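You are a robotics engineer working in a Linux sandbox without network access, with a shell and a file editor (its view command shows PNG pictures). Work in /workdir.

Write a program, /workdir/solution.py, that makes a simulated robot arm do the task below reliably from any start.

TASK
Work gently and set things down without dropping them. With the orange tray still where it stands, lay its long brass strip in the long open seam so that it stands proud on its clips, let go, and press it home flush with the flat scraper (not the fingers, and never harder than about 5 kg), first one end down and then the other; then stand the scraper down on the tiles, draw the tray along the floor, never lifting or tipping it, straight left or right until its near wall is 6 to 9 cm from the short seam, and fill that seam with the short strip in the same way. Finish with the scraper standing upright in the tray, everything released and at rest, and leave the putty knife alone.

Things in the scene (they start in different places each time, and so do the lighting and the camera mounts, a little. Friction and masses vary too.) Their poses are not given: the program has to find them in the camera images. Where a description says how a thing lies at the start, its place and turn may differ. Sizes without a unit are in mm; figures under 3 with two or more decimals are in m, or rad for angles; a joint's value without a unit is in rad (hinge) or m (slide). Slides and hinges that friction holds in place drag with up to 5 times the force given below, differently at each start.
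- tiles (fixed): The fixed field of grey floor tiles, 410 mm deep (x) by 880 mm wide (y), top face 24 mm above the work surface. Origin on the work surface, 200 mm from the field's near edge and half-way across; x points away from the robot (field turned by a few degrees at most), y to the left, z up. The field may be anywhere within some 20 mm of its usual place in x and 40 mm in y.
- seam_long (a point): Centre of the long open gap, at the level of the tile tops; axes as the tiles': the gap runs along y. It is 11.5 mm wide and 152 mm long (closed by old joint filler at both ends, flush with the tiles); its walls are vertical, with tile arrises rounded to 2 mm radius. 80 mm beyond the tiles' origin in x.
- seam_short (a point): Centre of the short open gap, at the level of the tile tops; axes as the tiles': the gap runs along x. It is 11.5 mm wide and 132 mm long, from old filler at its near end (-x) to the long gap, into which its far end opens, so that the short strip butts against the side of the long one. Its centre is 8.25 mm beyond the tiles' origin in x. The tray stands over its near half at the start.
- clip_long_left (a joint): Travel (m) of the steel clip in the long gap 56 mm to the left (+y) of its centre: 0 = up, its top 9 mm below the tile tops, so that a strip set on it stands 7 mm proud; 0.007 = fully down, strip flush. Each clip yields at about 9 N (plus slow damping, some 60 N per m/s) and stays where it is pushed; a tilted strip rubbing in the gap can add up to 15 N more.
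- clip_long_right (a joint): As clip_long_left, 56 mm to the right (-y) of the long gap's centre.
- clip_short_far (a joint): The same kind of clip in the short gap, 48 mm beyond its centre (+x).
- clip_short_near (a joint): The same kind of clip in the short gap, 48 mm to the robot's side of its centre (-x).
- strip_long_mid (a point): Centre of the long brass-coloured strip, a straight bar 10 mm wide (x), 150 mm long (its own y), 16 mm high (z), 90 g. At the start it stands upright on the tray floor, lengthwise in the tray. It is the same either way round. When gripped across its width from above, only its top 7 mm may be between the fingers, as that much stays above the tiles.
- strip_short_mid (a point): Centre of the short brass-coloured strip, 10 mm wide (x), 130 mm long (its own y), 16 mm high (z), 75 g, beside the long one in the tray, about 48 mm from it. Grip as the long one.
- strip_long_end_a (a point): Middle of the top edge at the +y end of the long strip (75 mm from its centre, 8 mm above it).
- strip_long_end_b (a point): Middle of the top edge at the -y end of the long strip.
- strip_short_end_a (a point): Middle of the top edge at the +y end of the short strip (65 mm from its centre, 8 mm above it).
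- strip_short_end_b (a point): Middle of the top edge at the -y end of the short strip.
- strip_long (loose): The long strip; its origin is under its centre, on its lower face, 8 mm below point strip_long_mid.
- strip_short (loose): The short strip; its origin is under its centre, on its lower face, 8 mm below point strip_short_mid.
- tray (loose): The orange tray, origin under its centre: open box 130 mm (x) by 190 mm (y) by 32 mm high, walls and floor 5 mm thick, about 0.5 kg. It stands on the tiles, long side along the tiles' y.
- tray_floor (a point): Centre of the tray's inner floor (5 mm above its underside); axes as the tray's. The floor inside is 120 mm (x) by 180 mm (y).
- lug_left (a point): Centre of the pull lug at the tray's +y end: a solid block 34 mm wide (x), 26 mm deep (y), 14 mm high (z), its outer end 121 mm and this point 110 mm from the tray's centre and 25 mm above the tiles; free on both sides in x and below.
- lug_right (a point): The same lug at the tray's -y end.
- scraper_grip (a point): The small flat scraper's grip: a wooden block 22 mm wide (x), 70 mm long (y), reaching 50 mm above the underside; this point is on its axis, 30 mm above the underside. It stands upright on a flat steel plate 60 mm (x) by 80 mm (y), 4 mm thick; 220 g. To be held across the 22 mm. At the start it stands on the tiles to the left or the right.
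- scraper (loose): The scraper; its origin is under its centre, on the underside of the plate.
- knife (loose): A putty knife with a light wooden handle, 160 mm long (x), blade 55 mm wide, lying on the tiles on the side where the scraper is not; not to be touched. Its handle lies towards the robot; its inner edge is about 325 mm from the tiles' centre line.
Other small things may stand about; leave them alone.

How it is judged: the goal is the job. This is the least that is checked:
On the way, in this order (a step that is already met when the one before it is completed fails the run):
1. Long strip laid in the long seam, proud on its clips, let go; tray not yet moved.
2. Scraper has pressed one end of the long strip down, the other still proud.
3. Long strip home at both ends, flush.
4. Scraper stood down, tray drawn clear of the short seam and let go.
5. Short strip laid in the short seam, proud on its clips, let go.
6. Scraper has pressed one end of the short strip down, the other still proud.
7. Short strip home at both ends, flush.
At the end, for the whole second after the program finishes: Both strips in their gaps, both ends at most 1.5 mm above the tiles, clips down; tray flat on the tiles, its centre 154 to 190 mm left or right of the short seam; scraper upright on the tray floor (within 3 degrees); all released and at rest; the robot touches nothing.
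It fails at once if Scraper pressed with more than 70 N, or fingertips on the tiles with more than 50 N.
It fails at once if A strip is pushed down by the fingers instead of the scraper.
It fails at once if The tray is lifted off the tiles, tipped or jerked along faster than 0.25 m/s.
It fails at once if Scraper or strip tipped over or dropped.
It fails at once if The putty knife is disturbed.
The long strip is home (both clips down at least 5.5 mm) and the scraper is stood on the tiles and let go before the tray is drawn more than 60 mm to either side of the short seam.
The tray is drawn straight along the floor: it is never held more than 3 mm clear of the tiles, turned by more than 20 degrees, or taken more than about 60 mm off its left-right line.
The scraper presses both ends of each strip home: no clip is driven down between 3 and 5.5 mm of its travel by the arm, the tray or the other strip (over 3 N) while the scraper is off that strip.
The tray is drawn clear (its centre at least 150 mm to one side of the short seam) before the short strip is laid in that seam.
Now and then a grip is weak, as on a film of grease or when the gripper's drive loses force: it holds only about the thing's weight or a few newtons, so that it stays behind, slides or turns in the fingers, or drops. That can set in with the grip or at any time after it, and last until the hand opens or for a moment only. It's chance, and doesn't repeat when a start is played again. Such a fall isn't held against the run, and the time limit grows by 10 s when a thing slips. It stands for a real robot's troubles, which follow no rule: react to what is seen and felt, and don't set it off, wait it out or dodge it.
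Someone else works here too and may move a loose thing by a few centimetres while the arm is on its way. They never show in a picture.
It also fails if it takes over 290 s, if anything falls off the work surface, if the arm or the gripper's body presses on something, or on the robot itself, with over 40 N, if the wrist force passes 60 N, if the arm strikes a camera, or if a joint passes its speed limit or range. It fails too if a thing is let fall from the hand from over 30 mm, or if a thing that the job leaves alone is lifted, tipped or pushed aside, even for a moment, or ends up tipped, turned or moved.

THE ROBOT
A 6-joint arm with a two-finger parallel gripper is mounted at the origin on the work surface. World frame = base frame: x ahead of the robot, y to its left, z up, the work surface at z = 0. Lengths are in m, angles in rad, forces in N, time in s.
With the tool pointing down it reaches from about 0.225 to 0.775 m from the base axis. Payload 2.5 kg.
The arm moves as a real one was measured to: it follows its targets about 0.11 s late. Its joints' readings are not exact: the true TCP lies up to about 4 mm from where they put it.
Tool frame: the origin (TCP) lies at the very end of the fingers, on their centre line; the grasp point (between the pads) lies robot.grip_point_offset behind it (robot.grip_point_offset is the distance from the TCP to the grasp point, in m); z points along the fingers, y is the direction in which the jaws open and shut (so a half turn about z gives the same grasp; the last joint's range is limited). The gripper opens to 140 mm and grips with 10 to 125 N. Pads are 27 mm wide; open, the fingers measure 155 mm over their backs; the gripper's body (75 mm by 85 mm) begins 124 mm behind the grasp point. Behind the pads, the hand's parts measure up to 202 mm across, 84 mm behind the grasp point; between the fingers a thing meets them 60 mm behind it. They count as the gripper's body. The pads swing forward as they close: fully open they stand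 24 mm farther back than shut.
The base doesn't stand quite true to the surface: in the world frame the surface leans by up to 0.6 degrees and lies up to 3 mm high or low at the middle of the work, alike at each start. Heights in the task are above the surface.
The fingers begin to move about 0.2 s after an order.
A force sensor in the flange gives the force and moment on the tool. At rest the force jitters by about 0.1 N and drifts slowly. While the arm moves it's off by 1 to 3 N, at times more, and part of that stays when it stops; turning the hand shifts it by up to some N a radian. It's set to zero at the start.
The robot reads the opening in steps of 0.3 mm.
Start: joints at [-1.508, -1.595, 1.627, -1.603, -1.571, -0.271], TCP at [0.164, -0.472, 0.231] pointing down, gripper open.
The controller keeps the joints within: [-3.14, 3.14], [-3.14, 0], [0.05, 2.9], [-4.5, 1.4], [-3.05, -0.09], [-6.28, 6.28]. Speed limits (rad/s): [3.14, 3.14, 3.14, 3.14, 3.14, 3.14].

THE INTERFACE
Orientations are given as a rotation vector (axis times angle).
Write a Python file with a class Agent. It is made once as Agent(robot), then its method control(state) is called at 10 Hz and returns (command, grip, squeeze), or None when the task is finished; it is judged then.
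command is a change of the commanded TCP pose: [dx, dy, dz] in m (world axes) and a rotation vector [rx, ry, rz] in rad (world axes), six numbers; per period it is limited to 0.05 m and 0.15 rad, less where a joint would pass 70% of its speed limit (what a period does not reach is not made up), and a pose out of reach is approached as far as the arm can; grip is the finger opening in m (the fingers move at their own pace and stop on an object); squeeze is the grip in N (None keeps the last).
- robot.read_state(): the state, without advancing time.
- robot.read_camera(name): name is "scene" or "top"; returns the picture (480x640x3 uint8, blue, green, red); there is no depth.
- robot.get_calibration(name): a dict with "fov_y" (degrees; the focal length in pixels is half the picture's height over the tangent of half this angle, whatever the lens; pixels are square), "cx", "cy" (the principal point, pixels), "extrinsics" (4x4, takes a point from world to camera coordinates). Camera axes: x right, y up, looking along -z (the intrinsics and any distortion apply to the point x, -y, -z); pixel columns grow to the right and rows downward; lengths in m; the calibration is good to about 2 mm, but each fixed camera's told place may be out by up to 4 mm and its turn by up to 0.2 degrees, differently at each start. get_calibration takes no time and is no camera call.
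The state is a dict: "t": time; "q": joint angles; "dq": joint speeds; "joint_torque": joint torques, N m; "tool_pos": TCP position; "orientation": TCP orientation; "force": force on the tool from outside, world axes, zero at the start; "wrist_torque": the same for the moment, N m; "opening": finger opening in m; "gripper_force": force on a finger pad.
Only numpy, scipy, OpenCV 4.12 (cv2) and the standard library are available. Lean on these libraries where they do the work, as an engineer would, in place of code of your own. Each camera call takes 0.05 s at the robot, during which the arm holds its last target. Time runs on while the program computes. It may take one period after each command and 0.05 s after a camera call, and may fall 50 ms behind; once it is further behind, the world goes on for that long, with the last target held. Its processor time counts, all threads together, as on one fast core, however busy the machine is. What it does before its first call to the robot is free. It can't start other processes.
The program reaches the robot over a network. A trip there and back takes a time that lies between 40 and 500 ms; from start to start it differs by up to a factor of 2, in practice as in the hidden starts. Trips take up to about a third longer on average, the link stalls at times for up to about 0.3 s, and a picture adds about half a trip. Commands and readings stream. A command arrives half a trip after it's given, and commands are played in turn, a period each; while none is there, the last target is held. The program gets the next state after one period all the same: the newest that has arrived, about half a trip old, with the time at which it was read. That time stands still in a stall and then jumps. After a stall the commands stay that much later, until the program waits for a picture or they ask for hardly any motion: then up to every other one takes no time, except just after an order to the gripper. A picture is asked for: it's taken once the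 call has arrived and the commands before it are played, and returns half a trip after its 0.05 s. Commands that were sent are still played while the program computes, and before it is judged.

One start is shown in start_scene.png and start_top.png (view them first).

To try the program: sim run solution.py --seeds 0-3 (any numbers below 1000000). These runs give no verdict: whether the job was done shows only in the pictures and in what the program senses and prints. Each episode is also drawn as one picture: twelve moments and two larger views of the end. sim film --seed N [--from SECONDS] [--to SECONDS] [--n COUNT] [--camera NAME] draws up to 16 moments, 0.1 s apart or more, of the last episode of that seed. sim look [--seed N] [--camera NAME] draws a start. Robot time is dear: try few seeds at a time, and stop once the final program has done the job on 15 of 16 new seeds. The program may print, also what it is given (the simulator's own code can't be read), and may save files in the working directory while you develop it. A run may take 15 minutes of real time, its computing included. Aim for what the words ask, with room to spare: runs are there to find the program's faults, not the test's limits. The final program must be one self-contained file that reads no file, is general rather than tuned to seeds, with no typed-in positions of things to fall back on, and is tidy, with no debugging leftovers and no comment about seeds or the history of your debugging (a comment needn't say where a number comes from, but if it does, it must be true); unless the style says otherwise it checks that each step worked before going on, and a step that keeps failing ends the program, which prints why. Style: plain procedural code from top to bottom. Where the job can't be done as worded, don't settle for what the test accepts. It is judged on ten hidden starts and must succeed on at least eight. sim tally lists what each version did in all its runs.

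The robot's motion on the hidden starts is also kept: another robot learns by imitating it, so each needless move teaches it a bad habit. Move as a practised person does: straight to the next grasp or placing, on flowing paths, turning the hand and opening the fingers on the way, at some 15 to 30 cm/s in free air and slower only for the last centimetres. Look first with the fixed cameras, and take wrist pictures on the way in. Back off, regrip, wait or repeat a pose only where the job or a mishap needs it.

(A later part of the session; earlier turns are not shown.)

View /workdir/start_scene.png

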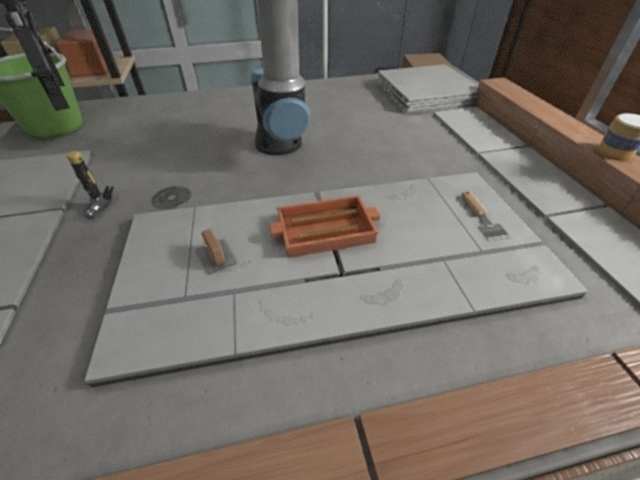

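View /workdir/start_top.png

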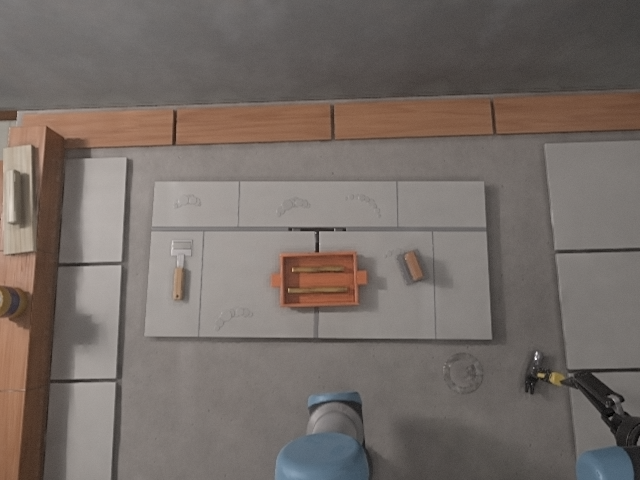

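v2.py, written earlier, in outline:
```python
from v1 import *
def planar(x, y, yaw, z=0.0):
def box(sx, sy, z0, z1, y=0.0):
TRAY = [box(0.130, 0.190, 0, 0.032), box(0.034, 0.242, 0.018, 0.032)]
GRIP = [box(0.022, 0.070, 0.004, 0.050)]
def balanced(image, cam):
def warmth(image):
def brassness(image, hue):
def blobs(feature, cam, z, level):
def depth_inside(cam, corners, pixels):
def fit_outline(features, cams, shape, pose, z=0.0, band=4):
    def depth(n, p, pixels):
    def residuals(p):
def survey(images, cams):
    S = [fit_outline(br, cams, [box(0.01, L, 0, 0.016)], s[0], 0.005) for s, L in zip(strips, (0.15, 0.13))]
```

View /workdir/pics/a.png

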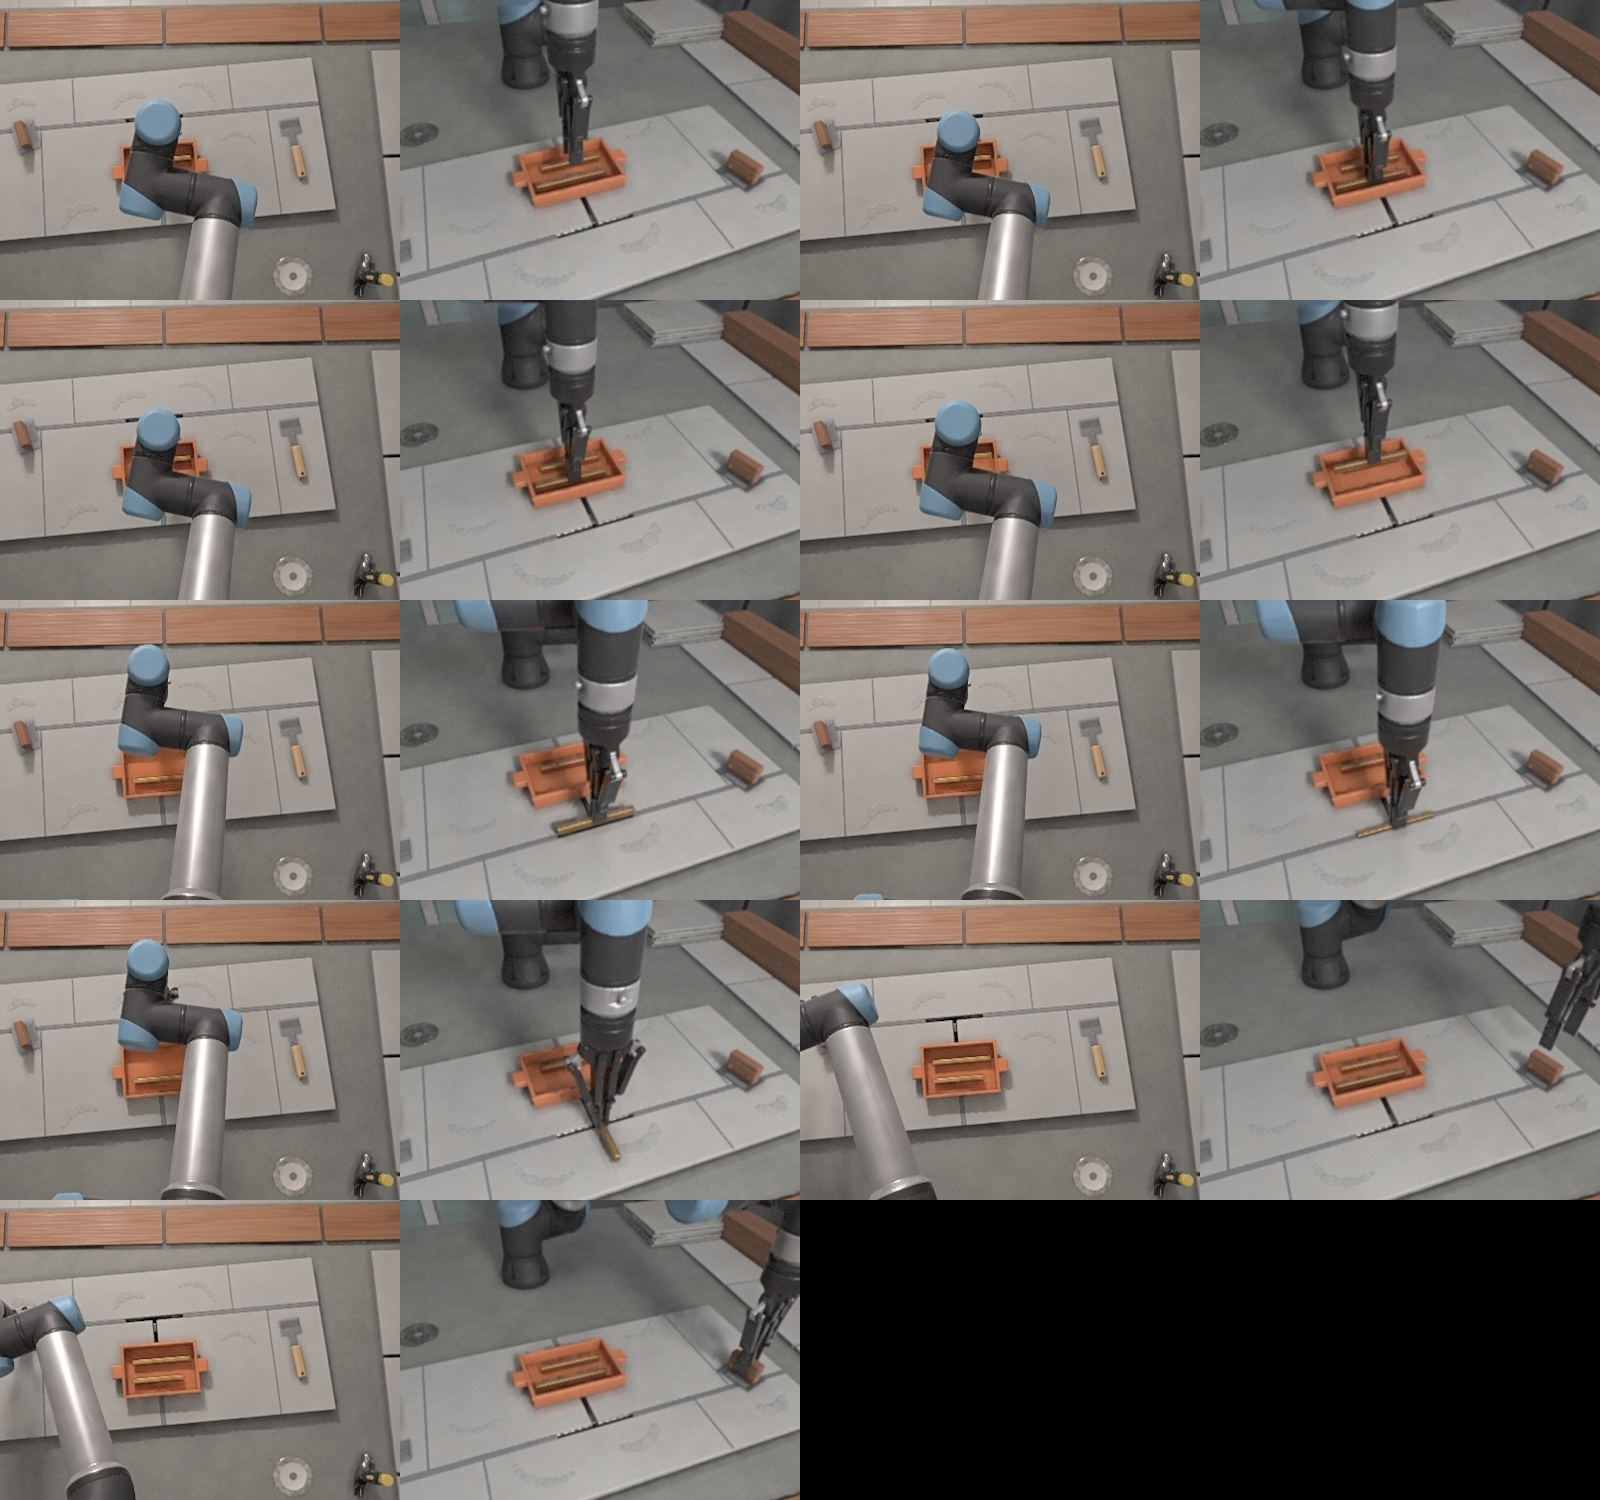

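```bash
cd /workdir; python3 - <<'E'
from v2 import *
import pickle
np.set_printoptions(suppress=True,linewidth=200,precision=2)
rows=[]
for f in (551,513):
    d=pickle.load(open('data/e1_%d.pkl'%f,'rb'));Fi=np.linalg.inv(d['F'])
    if f==513:
      for i,l in enumerate(d['log']):
        if l['tag'] in('floor','close','insert','press') and i%3==0:
            print('%.2f'%l['t'],l['tag'],apply(Fi,l['cmd'])*1000,(l['tool_pos']-l['cmd'])*1000,l['force'],l['wrist_torque'],'%.1f %.1f'%(l['opening']*1000,l['gripper_force']))
    r=[]
    for p in d['pics']:
        if p['tag'] in('hover','in','turned'):
            u,v=project(d['cams']['scene'],[.08,0,0]).astype(int)
            r.append(cv2.resize(p['scene'][v-55:v+40,u-52:u+52],None,fx=6,fy=6,interpolation=cv2.INTER_CUBIC))
    rows.append(np.hstack(r))
cv2.imwrite('pics/a.png',np.vstack(rows))
E
```

View /workdir/pics/a.png

```text
6.77 floor [-89.18   7.05  11.5 ] [ 0.01 -0.    1.32] [ 1.47 -0.06  0.55] [ 0.   -0.11 -0.03] 28.1 0.0
7.06 floor [-89.19   7.04  10.  ] [ 0.01 -0.    1.42] [1.22 0.02 0.09] [-0.02 -0.05 -0.03] 28.1 0.0
7.38 floor [-89.19   7.03   8.5 ] [-0.    0.    1.34] [ 1.28 -0.59  0.22] [-0.07 -0.04 -0.04] 28.1 0.0
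7.67 floor [-89.2    7.02   7.  ] [0.   0.   1.38] [ 0.73 -0.09 -0.27] [-0.04 -0.04 -0.04] 28.1 0.0
7.97 floor [-89.2    7.02   5.5 ] [ 0.   -0.    1.38] [ 1.3  -0.12 -0.22] [-0.04 -0.04 -0.02] 28.1 0.0
8.28 floor [-89.21   7.01   4.  ] [ 0.01 -0.    1.34] [0.83 0.12 0.08] [-0.02 -0.03 -0.01] 28.1 0.0
8.57 floor [-89.21   7.     2.5 ] [ 0.   -0.    1.34] [1.72 0.11 0.33] [-0.01 -0.08 -0.03] 28.1 0.0
8.88 floor [-89.21   6.99   1.5 ] [ 0.2  -0.07  1.38] [-6.92  3.56 24.17] [ 1.32  3.01 -0.06] 28.1 11.7
9.18 floor [-89.21   6.99   1.5 ] [ 0.63 -0.27  1.29] [-9.62  4.88 35.24] [ 1.71  4.14 -0.05] 28.1 17.5
11.55 close [-89.18   7.06  14.5 ] [ 0.11 -0.04 -0.39] [ 1.3  -0.33 -0.03] [-0.02 -0.06 -0.03] 28.1 0.0
11.87 close [-89.18   7.06  14.5 ] [ 0.2  -0.09  0.19] [ 0.84 -0.24  2.89] [-0.03 -0.04 -0.01] 7.8 31.2
12.15 close [-89.18   7.06  14.5 ] [ 0.2  -0.09  0.19] [ 0.7  -0.19  2.97] [-0.03 -0.03 -0.02] 7.8 31.2
12.47 close [-89.18   7.06  14.5 ] [ 0.2  -0.09  0.19] [ 1.01 -0.07  2.55] [-0.03 -0.05 -0.01] 7.8 31.2
17.30 insert [80. -0. 16.] [-0.06  0.02  0.41] [ 1.68 -0.28 -0.08] [-0.03 -0.11 -0.04] 7.8 30.9
17.60 insert [79.99 -0.01 14.5 ] [-0.06  0.02  1.25] [ 1.39 -0.39 -0.55] [-0.02 -0.09 -0.04] 7.8 30.9
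17.91 insert [79.99 -0.02 13.  ] [-0.07  0.03  1.21] [ 1.46 -0.58 -0.85] [-0.04 -0.07 -0.04] 7.8 30.9
18.20 insert [79.98 -0.03 11.5 ] [-0.06  0.02  1.25] [ 0.94 -0.8  -0.47] [-0.05 -0.04 -0.06] 7.8 30.9
18.51 insert [79.98 -0.04 10.  ] [-0.06  0.03  1.21] [ 1.1  -0.79 -0.74] [-0.03 -0.05 -0.04] 7.8 30.9
18.80 insert [79.97 -0.04  8.5 ] [-0.07  0.03  1.25] [ 0.65 -0.37 -0.53] [-0.04 -0.06 -0.03] 7.8 30.9
19.10 insert [79.97 -0.05  7.  ] [-0.07  0.02  1.25] [ 0.87 -0.41 -0.35] [-0.03 -0.06 -0.03] 7.8 30.9
19.40 insert [79.96 -0.06  5.5 ] [-0.14  0.03  1.25] [ 0.26 -0.14  0.03] [-0.    0.14  0.01] 7.8 30.9
19.71 insert [79.96 -0.07  4.  ] [-0.15  0.04  1.21] [ 1.24 -0.17 -0.01] [-0.    0.1  -0.01] 7.8 30.9
20.01 insert [79.95 -0.08  2.5 ] [-0.15  0.04  1.21] [ 0.44 -1.06 -0.07] [-0.02  0.11 -0.01] 7.8 30.9
20.31 insert [79.95 -0.09  1.  ] [-0.15  0.04  1.21] [ 0.3  -0.19 -0.06] [0.01 0.15 0.01] 7.8 30.9
20.61 insert [79.94 -0.1  -0.5 ] [-0.15  0.04  1.22] [ 1.06 -0.04 -0.12] [-0.02  0.13  0.01] 7.8 30.9
20.91 insert [79.94 -0.1  -1.5 ] [ 0.1  -0.01  1.44] [-5.53  0.87 15.63] [0.58 2.14 0.04] 7.8 32.2
21.21 insert [79.94 -0.1  -1.5 ] [ 0.18 -0.06  1.22] [-8.67  1.4  21.83] [0.82 3.3  0.05] 7.8 32.8
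38.74 press [ -36.34 -283.57   15.6 ] [-0.09  0.12  0.59] [ 2.98 -1.58 -2.26] [-0.12 -0.18  0.04] 19.3 77.5
39.02 press [ -36.35 -283.58   14.7 ] [-0.1   0.13  0.67] [ 2.8  -1.85 -1.94] [-0.13 -0.17  0.04] 19.3 77.5
39.33 press [ -36.35 -283.58   13.8 ] [-0.1   0.13  0.67] [ 2.94 -1.98 -1.91] [-0.14 -0.17  0.03] 19.3 77.5
39.64 press [ -36.35 -283.59   12.9 ] [ 0.03 -0.03  1.01] [ 1.55 -0.77  6.31] [0.49 0.4  0.05] 19.3 78.2
39.93 press [ -36.35 -283.59   12.  ] [ 0.29 -0.33  1.77] [ 0.02  0.76 17.02] [1.26 1.11 0.06] 19.3 79.2
40.24 press [ -36.36 -283.59   11.7 ] [ 0.57 -0.67  1.93] [-1.85  2.37 27.89] [1.97 1.85 0.05] 19.7 80.3
40.54 press [ -36.36 -283.59   11.7 ] [ 0.62 -0.74  1.92] [-1.98  2.6  28.81] [2.04 1.92 0.05] 19.7 80.3
```

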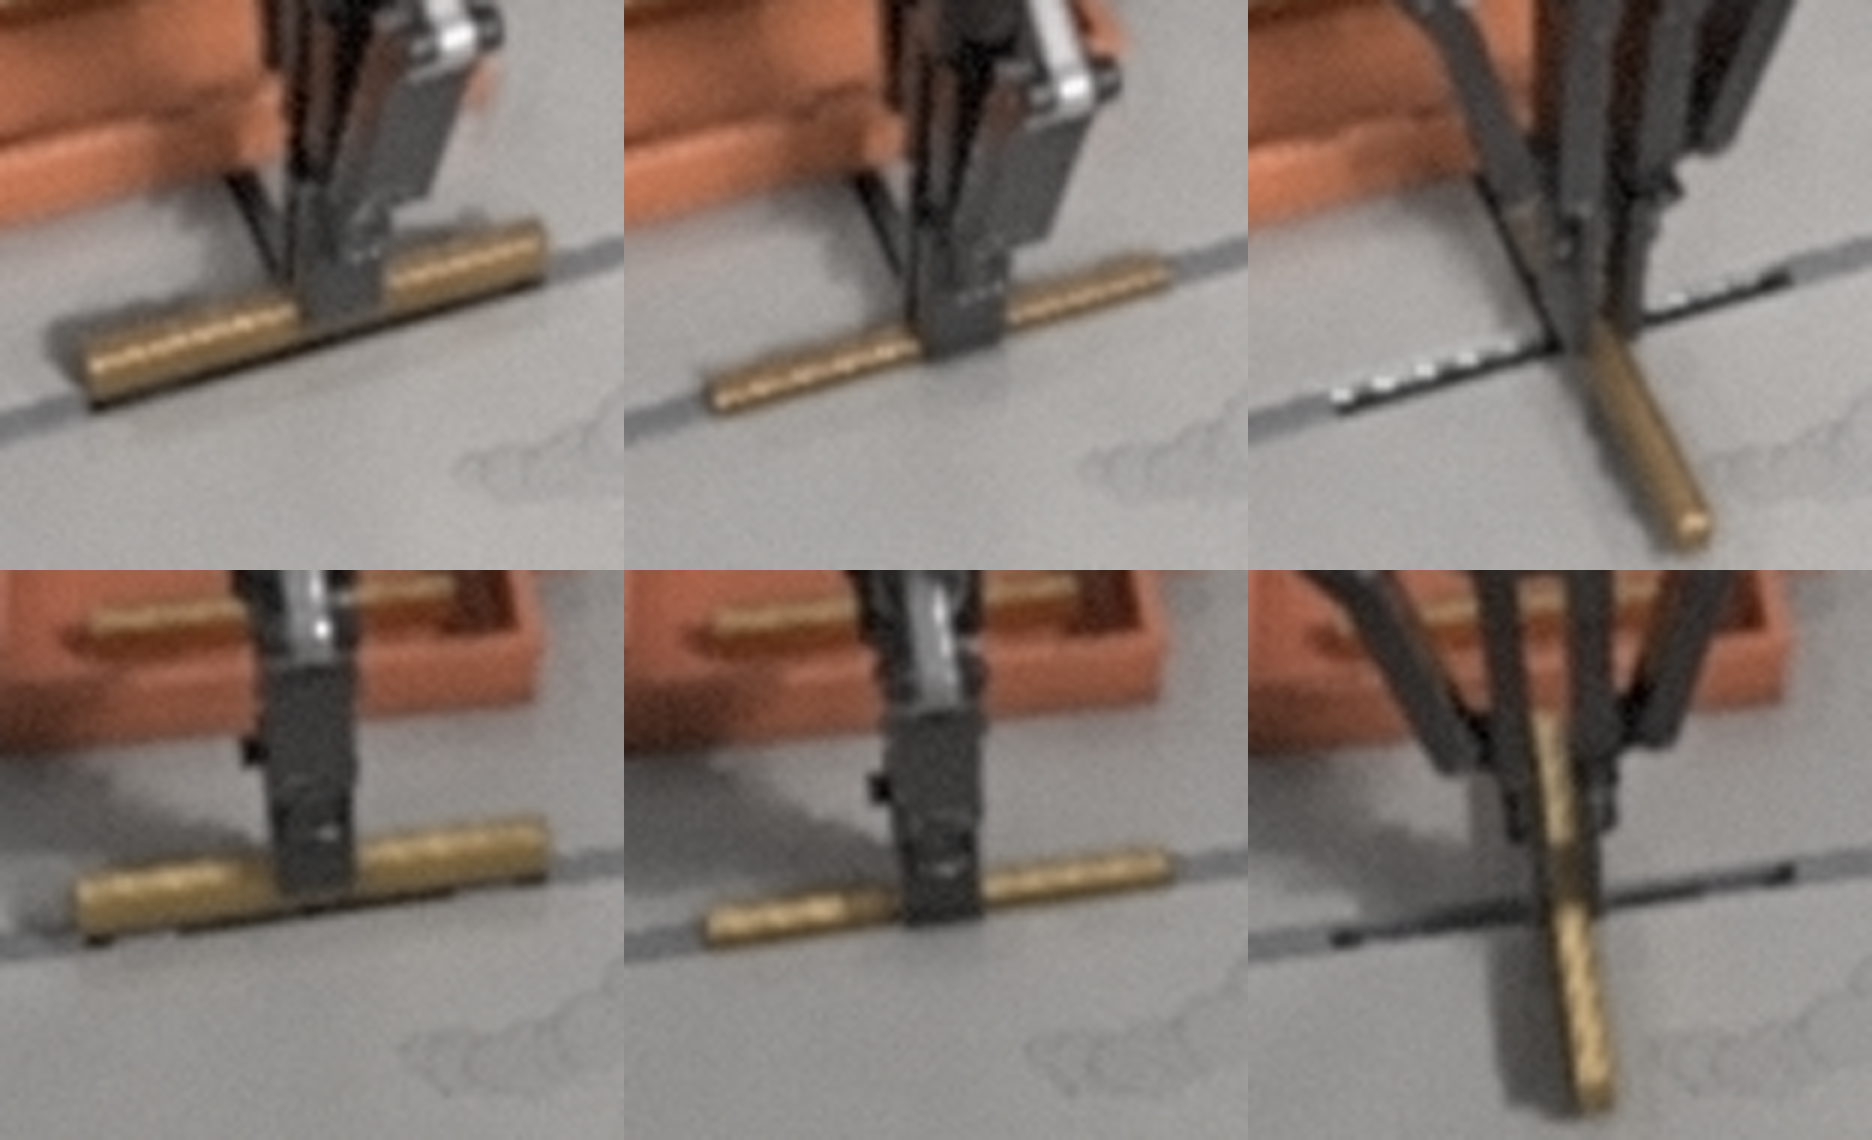

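```bash
cd /workdir; cat > v3.py <<'E'
from v2 import *
from scipy.special import ndtr
from scipy.optimize import nnls
FACES = np.array([[4, 5, 6, 7], [0, 1, 5, 4], [1, 2, 6, 5], [2, 3, 7, 6], [3, 0, 4, 7]])
def face_cover(cam, corners, pixels, blur):
    quads = project(cam, corners)[FACES]
    edge = np.roll(quads, -1, 1) - quads
    facing = edge[:, 0, 0] * edge[:, 1, 1] < edge[:, 0, 1] * edge[:, 1, 0]
    normal = np.stack([edge[..., 1], -edge[..., 0]], -1) / (np.linalg.norm(edge, axis=2, keepdims=True) + 1e-9)
    inside = ndtr(((pixels @ normal.reshape(-1, 2).T).reshape(-1, 5, 4) - (quads * normal).sum(2)) / blur)
    return np.maximum(inside[..., 0] + inside[..., 2] - 1, 0) * np.maximum(inside[..., 1] + inside[..., 3] - 1, 0) * facing

def hand_hulls(tcp, yaw, opening):
    h = opening / 2
    out = []
    for s in (-1, 1):
        pts = [(s * x, k * y, z) for z, y, xs in ((-0.004, 0.019, (h - 0.004, h + 0.013)), (0.045, 0.020, (h - 0.004, h + 0.018))) for x in xs for k in (-1, 1)]
        out.append(pts)
    out.append([(s * x, k * y, z) for z, x, y in ((0.04, h + 0.02, 0.02), (0.11, h + 0.065, 0.025), (0.16, 0.07, 0.05), (0.4, 0.06, 0.06)) for s in (-1, 1) for k in (-1, 1)])
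    return [apply(planar(tcp[0], tcp[1], yaw, tcp[2]), p) for p in out]

def fit_faces(feature, cam, corners, place, start, hidden, blur=1.3, band=5):
    uv = project(cam, apply(place(start), corners))
    lo, hi = np.maximum(uv.min(0) - band, 0).astype(int), np.minimum(uv.max(0) + band + 1, (640, 480)).astype(int)
    pixels = np.mgrid[lo[0]:hi[0], lo[1]:hi[1]].reshape(2, -1).T
    keep = depth_inside(cam, apply(place(start), corners), pixels) > -band
    for h in hidden: keep &= depth_inside(cam, h, pixels) < -1
    pixels = pixels[keep]; values = feature[pixels[:, 1], pixels[:, 0]].astype(float)
    def model(p):
        A = np.c_[face_cover(cam, apply(place(p), corners), pixels, blur), np.ones(len(pixels)), -np.ones(len(pixels))]
        c = nnls(A, values)[0]
        return A @ c, c
    fit = least_squares(lambda p: model(p)[0] - values, start, x_scale=0.001, diff_step=None, ftol=1e-5, max_nfev=20)
    m, c = model(fit.x)
    return fit.x, np.std(fit.fun) / np.std(values), c, pixels, m
E
python3 - <<'E'
from v3 import *
import pickle,time
np.set_printoptions(suppress=True,linewidth=200,precision=2)
rows=[]
for f,zb in ((551,10.3),(513,9.6)):
    d=pickle.load(open('data/e1_%d.pkl'%f,'rb'));Fi=np.linalg.inv(d['F']);cam=d['cams']['scene']
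    for p in d['pics']:
        if p['tag'] in('hover','turned','in'):
            tcp=apply(Fi,p['st']['tool_pos']);yaw=np.pi/2*(p['tag']=='turned');z=tcp[2]-zb/1000
            im=balanced(p['scene'],cam);ft=brassness(im,0.0) if 0 else (im[...,2]+im[...,1])/2-im[...,0]
            for blur in(1.0,1.3,1.6,2):
                t=time.time()
                B=box(.01,.15,max(0,-z),.016)
                x,e,c,px,m=fit_faces(ft,cam,B,lambda q:planar(q[0],q[1],yaw,z),tcp[:2],hand_hulls(tcp+[0,0,.001],yaw,.01),blur)
                print(f,p['tag'],blur,x*1000,(x-tcp[:2])*1000,round(e,3),c,round(time.time()-t,3))
            a=np.zeros_like(ft);a[px[:,1],px[:,0]]=m+.05;u,v=project(cam,[.08,0,0]).astype(int)
            r=np.zeros_like(ft);r[px[:,1],px[:,0]]=(ft[px[:,1],px[:,0]]-m)*2+.25
            rows.append(np.vstack([cv2.resize(k[v-45:v+35,u-50:u+50]*450,None,fx=3,fy=3,interpolation=0) for k in(ft,a,r)]))
cv2.imwrite('pics/a.png',np.hstack(rows).clip(0,255).astype(np.uint8))
E
```

View /workdir/pics/a.png

```text
551 hover 1.0 [79.35 -1.47] [-0.58 -1.49] 0.253 [0.2  0.   0.23 0.   0.   0.02 0.  ] 0.039
551 hover 1.3 [79.4  -1.53] [-0.54 -1.55] 0.207 [0.22 0.   0.24 0.   0.   0.02 0.  ] 0.032
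551 hover 1.6 [79.44 -1.6 ] [-0.5  -1.62] 0.172 [0.23 0.   0.26 0.   0.   0.01 0.  ] 0.03
551 hover 2 [79.49 -1.71] [-0.45 -1.73] 0.144 [0.25 0.   0.28 0.   0.   0.01 0.  ] 0.025
551 in 1.0 [80.94 -1.28] [ 0.33 -1.06] 0.199 [0.2  0.   0.19 0.   0.   0.02 0.  ] 0.009
551 in 1.3 [80.69 -1.29] [ 0.09 -1.07] 0.151 [0.21 0.   0.22 0.   0.   0.01 0.  ] 0.008
551 in 1.6 [80.52 -1.32] [-0.08 -1.1 ] 0.117 [0.22 0.   0.25 0.   0.   0.01 0.  ] 0.007
551 in 2 [80.58 -1.4 ] [-0.02 -1.18] 0.099 [0.25 0.   0.27 0.   0.   0.   0.  ] 0.008
551 turned 1.0 [91.71  2.85] [1.78 2.83] 0.203 [0.21 0.23 0.   0.   0.13 0.02 0.  ] 0.016
551 turned 1.3 [91.47  2.83] [1.55 2.81] 0.173 [0.22 0.26 0.   0.   0.14 0.01 0.  ] 0.013
551 turned 1.6 [91.33  2.72] [1.41 2.7 ] 0.156 [0.24 0.29 0.   0.   0.14 0.01 0.  ] 0.012
551 turned 2 [91.37  2.34] [1.45 2.33] 0.148 [0.27 0.34 0.   0.   0.11 0.   0.  ] 0.01
513 hover 1.0 [79.19  0.37] [-0.74  0.35] 0.233 [0.29 0.   0.26 0.   0.   0.02 0.  ] 0.018
513 hover 1.3 [79.3   0.35] [-0.63  0.32] 0.184 [0.31 0.   0.27 0.   0.   0.01 0.  ] 0.014
513 hover 1.6 [79.44  0.32] [-0.49  0.29] 0.148 [0.34 0.   0.28 0.   0.   0.   0.  ] 0.011
513 hover 2 [79.68  0.27] [-0.25  0.25] 0.121 [0.38 0.   0.3  0.   0.   0.   0.01] 0.01
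513 in 1.0 [79.03  0.62] [-1.1   0.77] 0.229 [0.27 0.   0.26 0.   0.   0.03 0.  ] 0.01
513 in 1.3 [78.87  0.61] [-1.26  0.76] 0.181 [0.28 0.   0.3  0.   0.   0.02 0.  ] 0.008
513 in 1.6 [78.81  0.59] [-1.31  0.74] 0.147 [0.3  0.   0.33 0.   0.   0.01 0.  ] 0.01
513 in 2 [79.11  0.56] [-1.01  0.71] 0.127 [0.35 0.   0.33 0.   0.   0.   0.  ] 0.009
513 turned 1.0 [87.65  0.48] [-2.29  0.46] 0.193 [0.32 0.21 0.   0.   0.64 0.03 0.  ] 0.014
513 turned 1.3 [87.55  0.44] [-2.38  0.42] 0.14 [0.34 0.24 0.   0.   0.68 0.03 0.  ] 0.012
513 turned 1.6 [87.45  0.33] [-2.48  0.31] 0.096 [0.37 0.27 0.   0.   0.58 0.02 0.  ] 0.008
513 turned 2 [87.45  0.11] [-2.48  0.08] 0.053 [0.42 0.32 0.   0.   0.09 0.01 0.  ] 0.007
```

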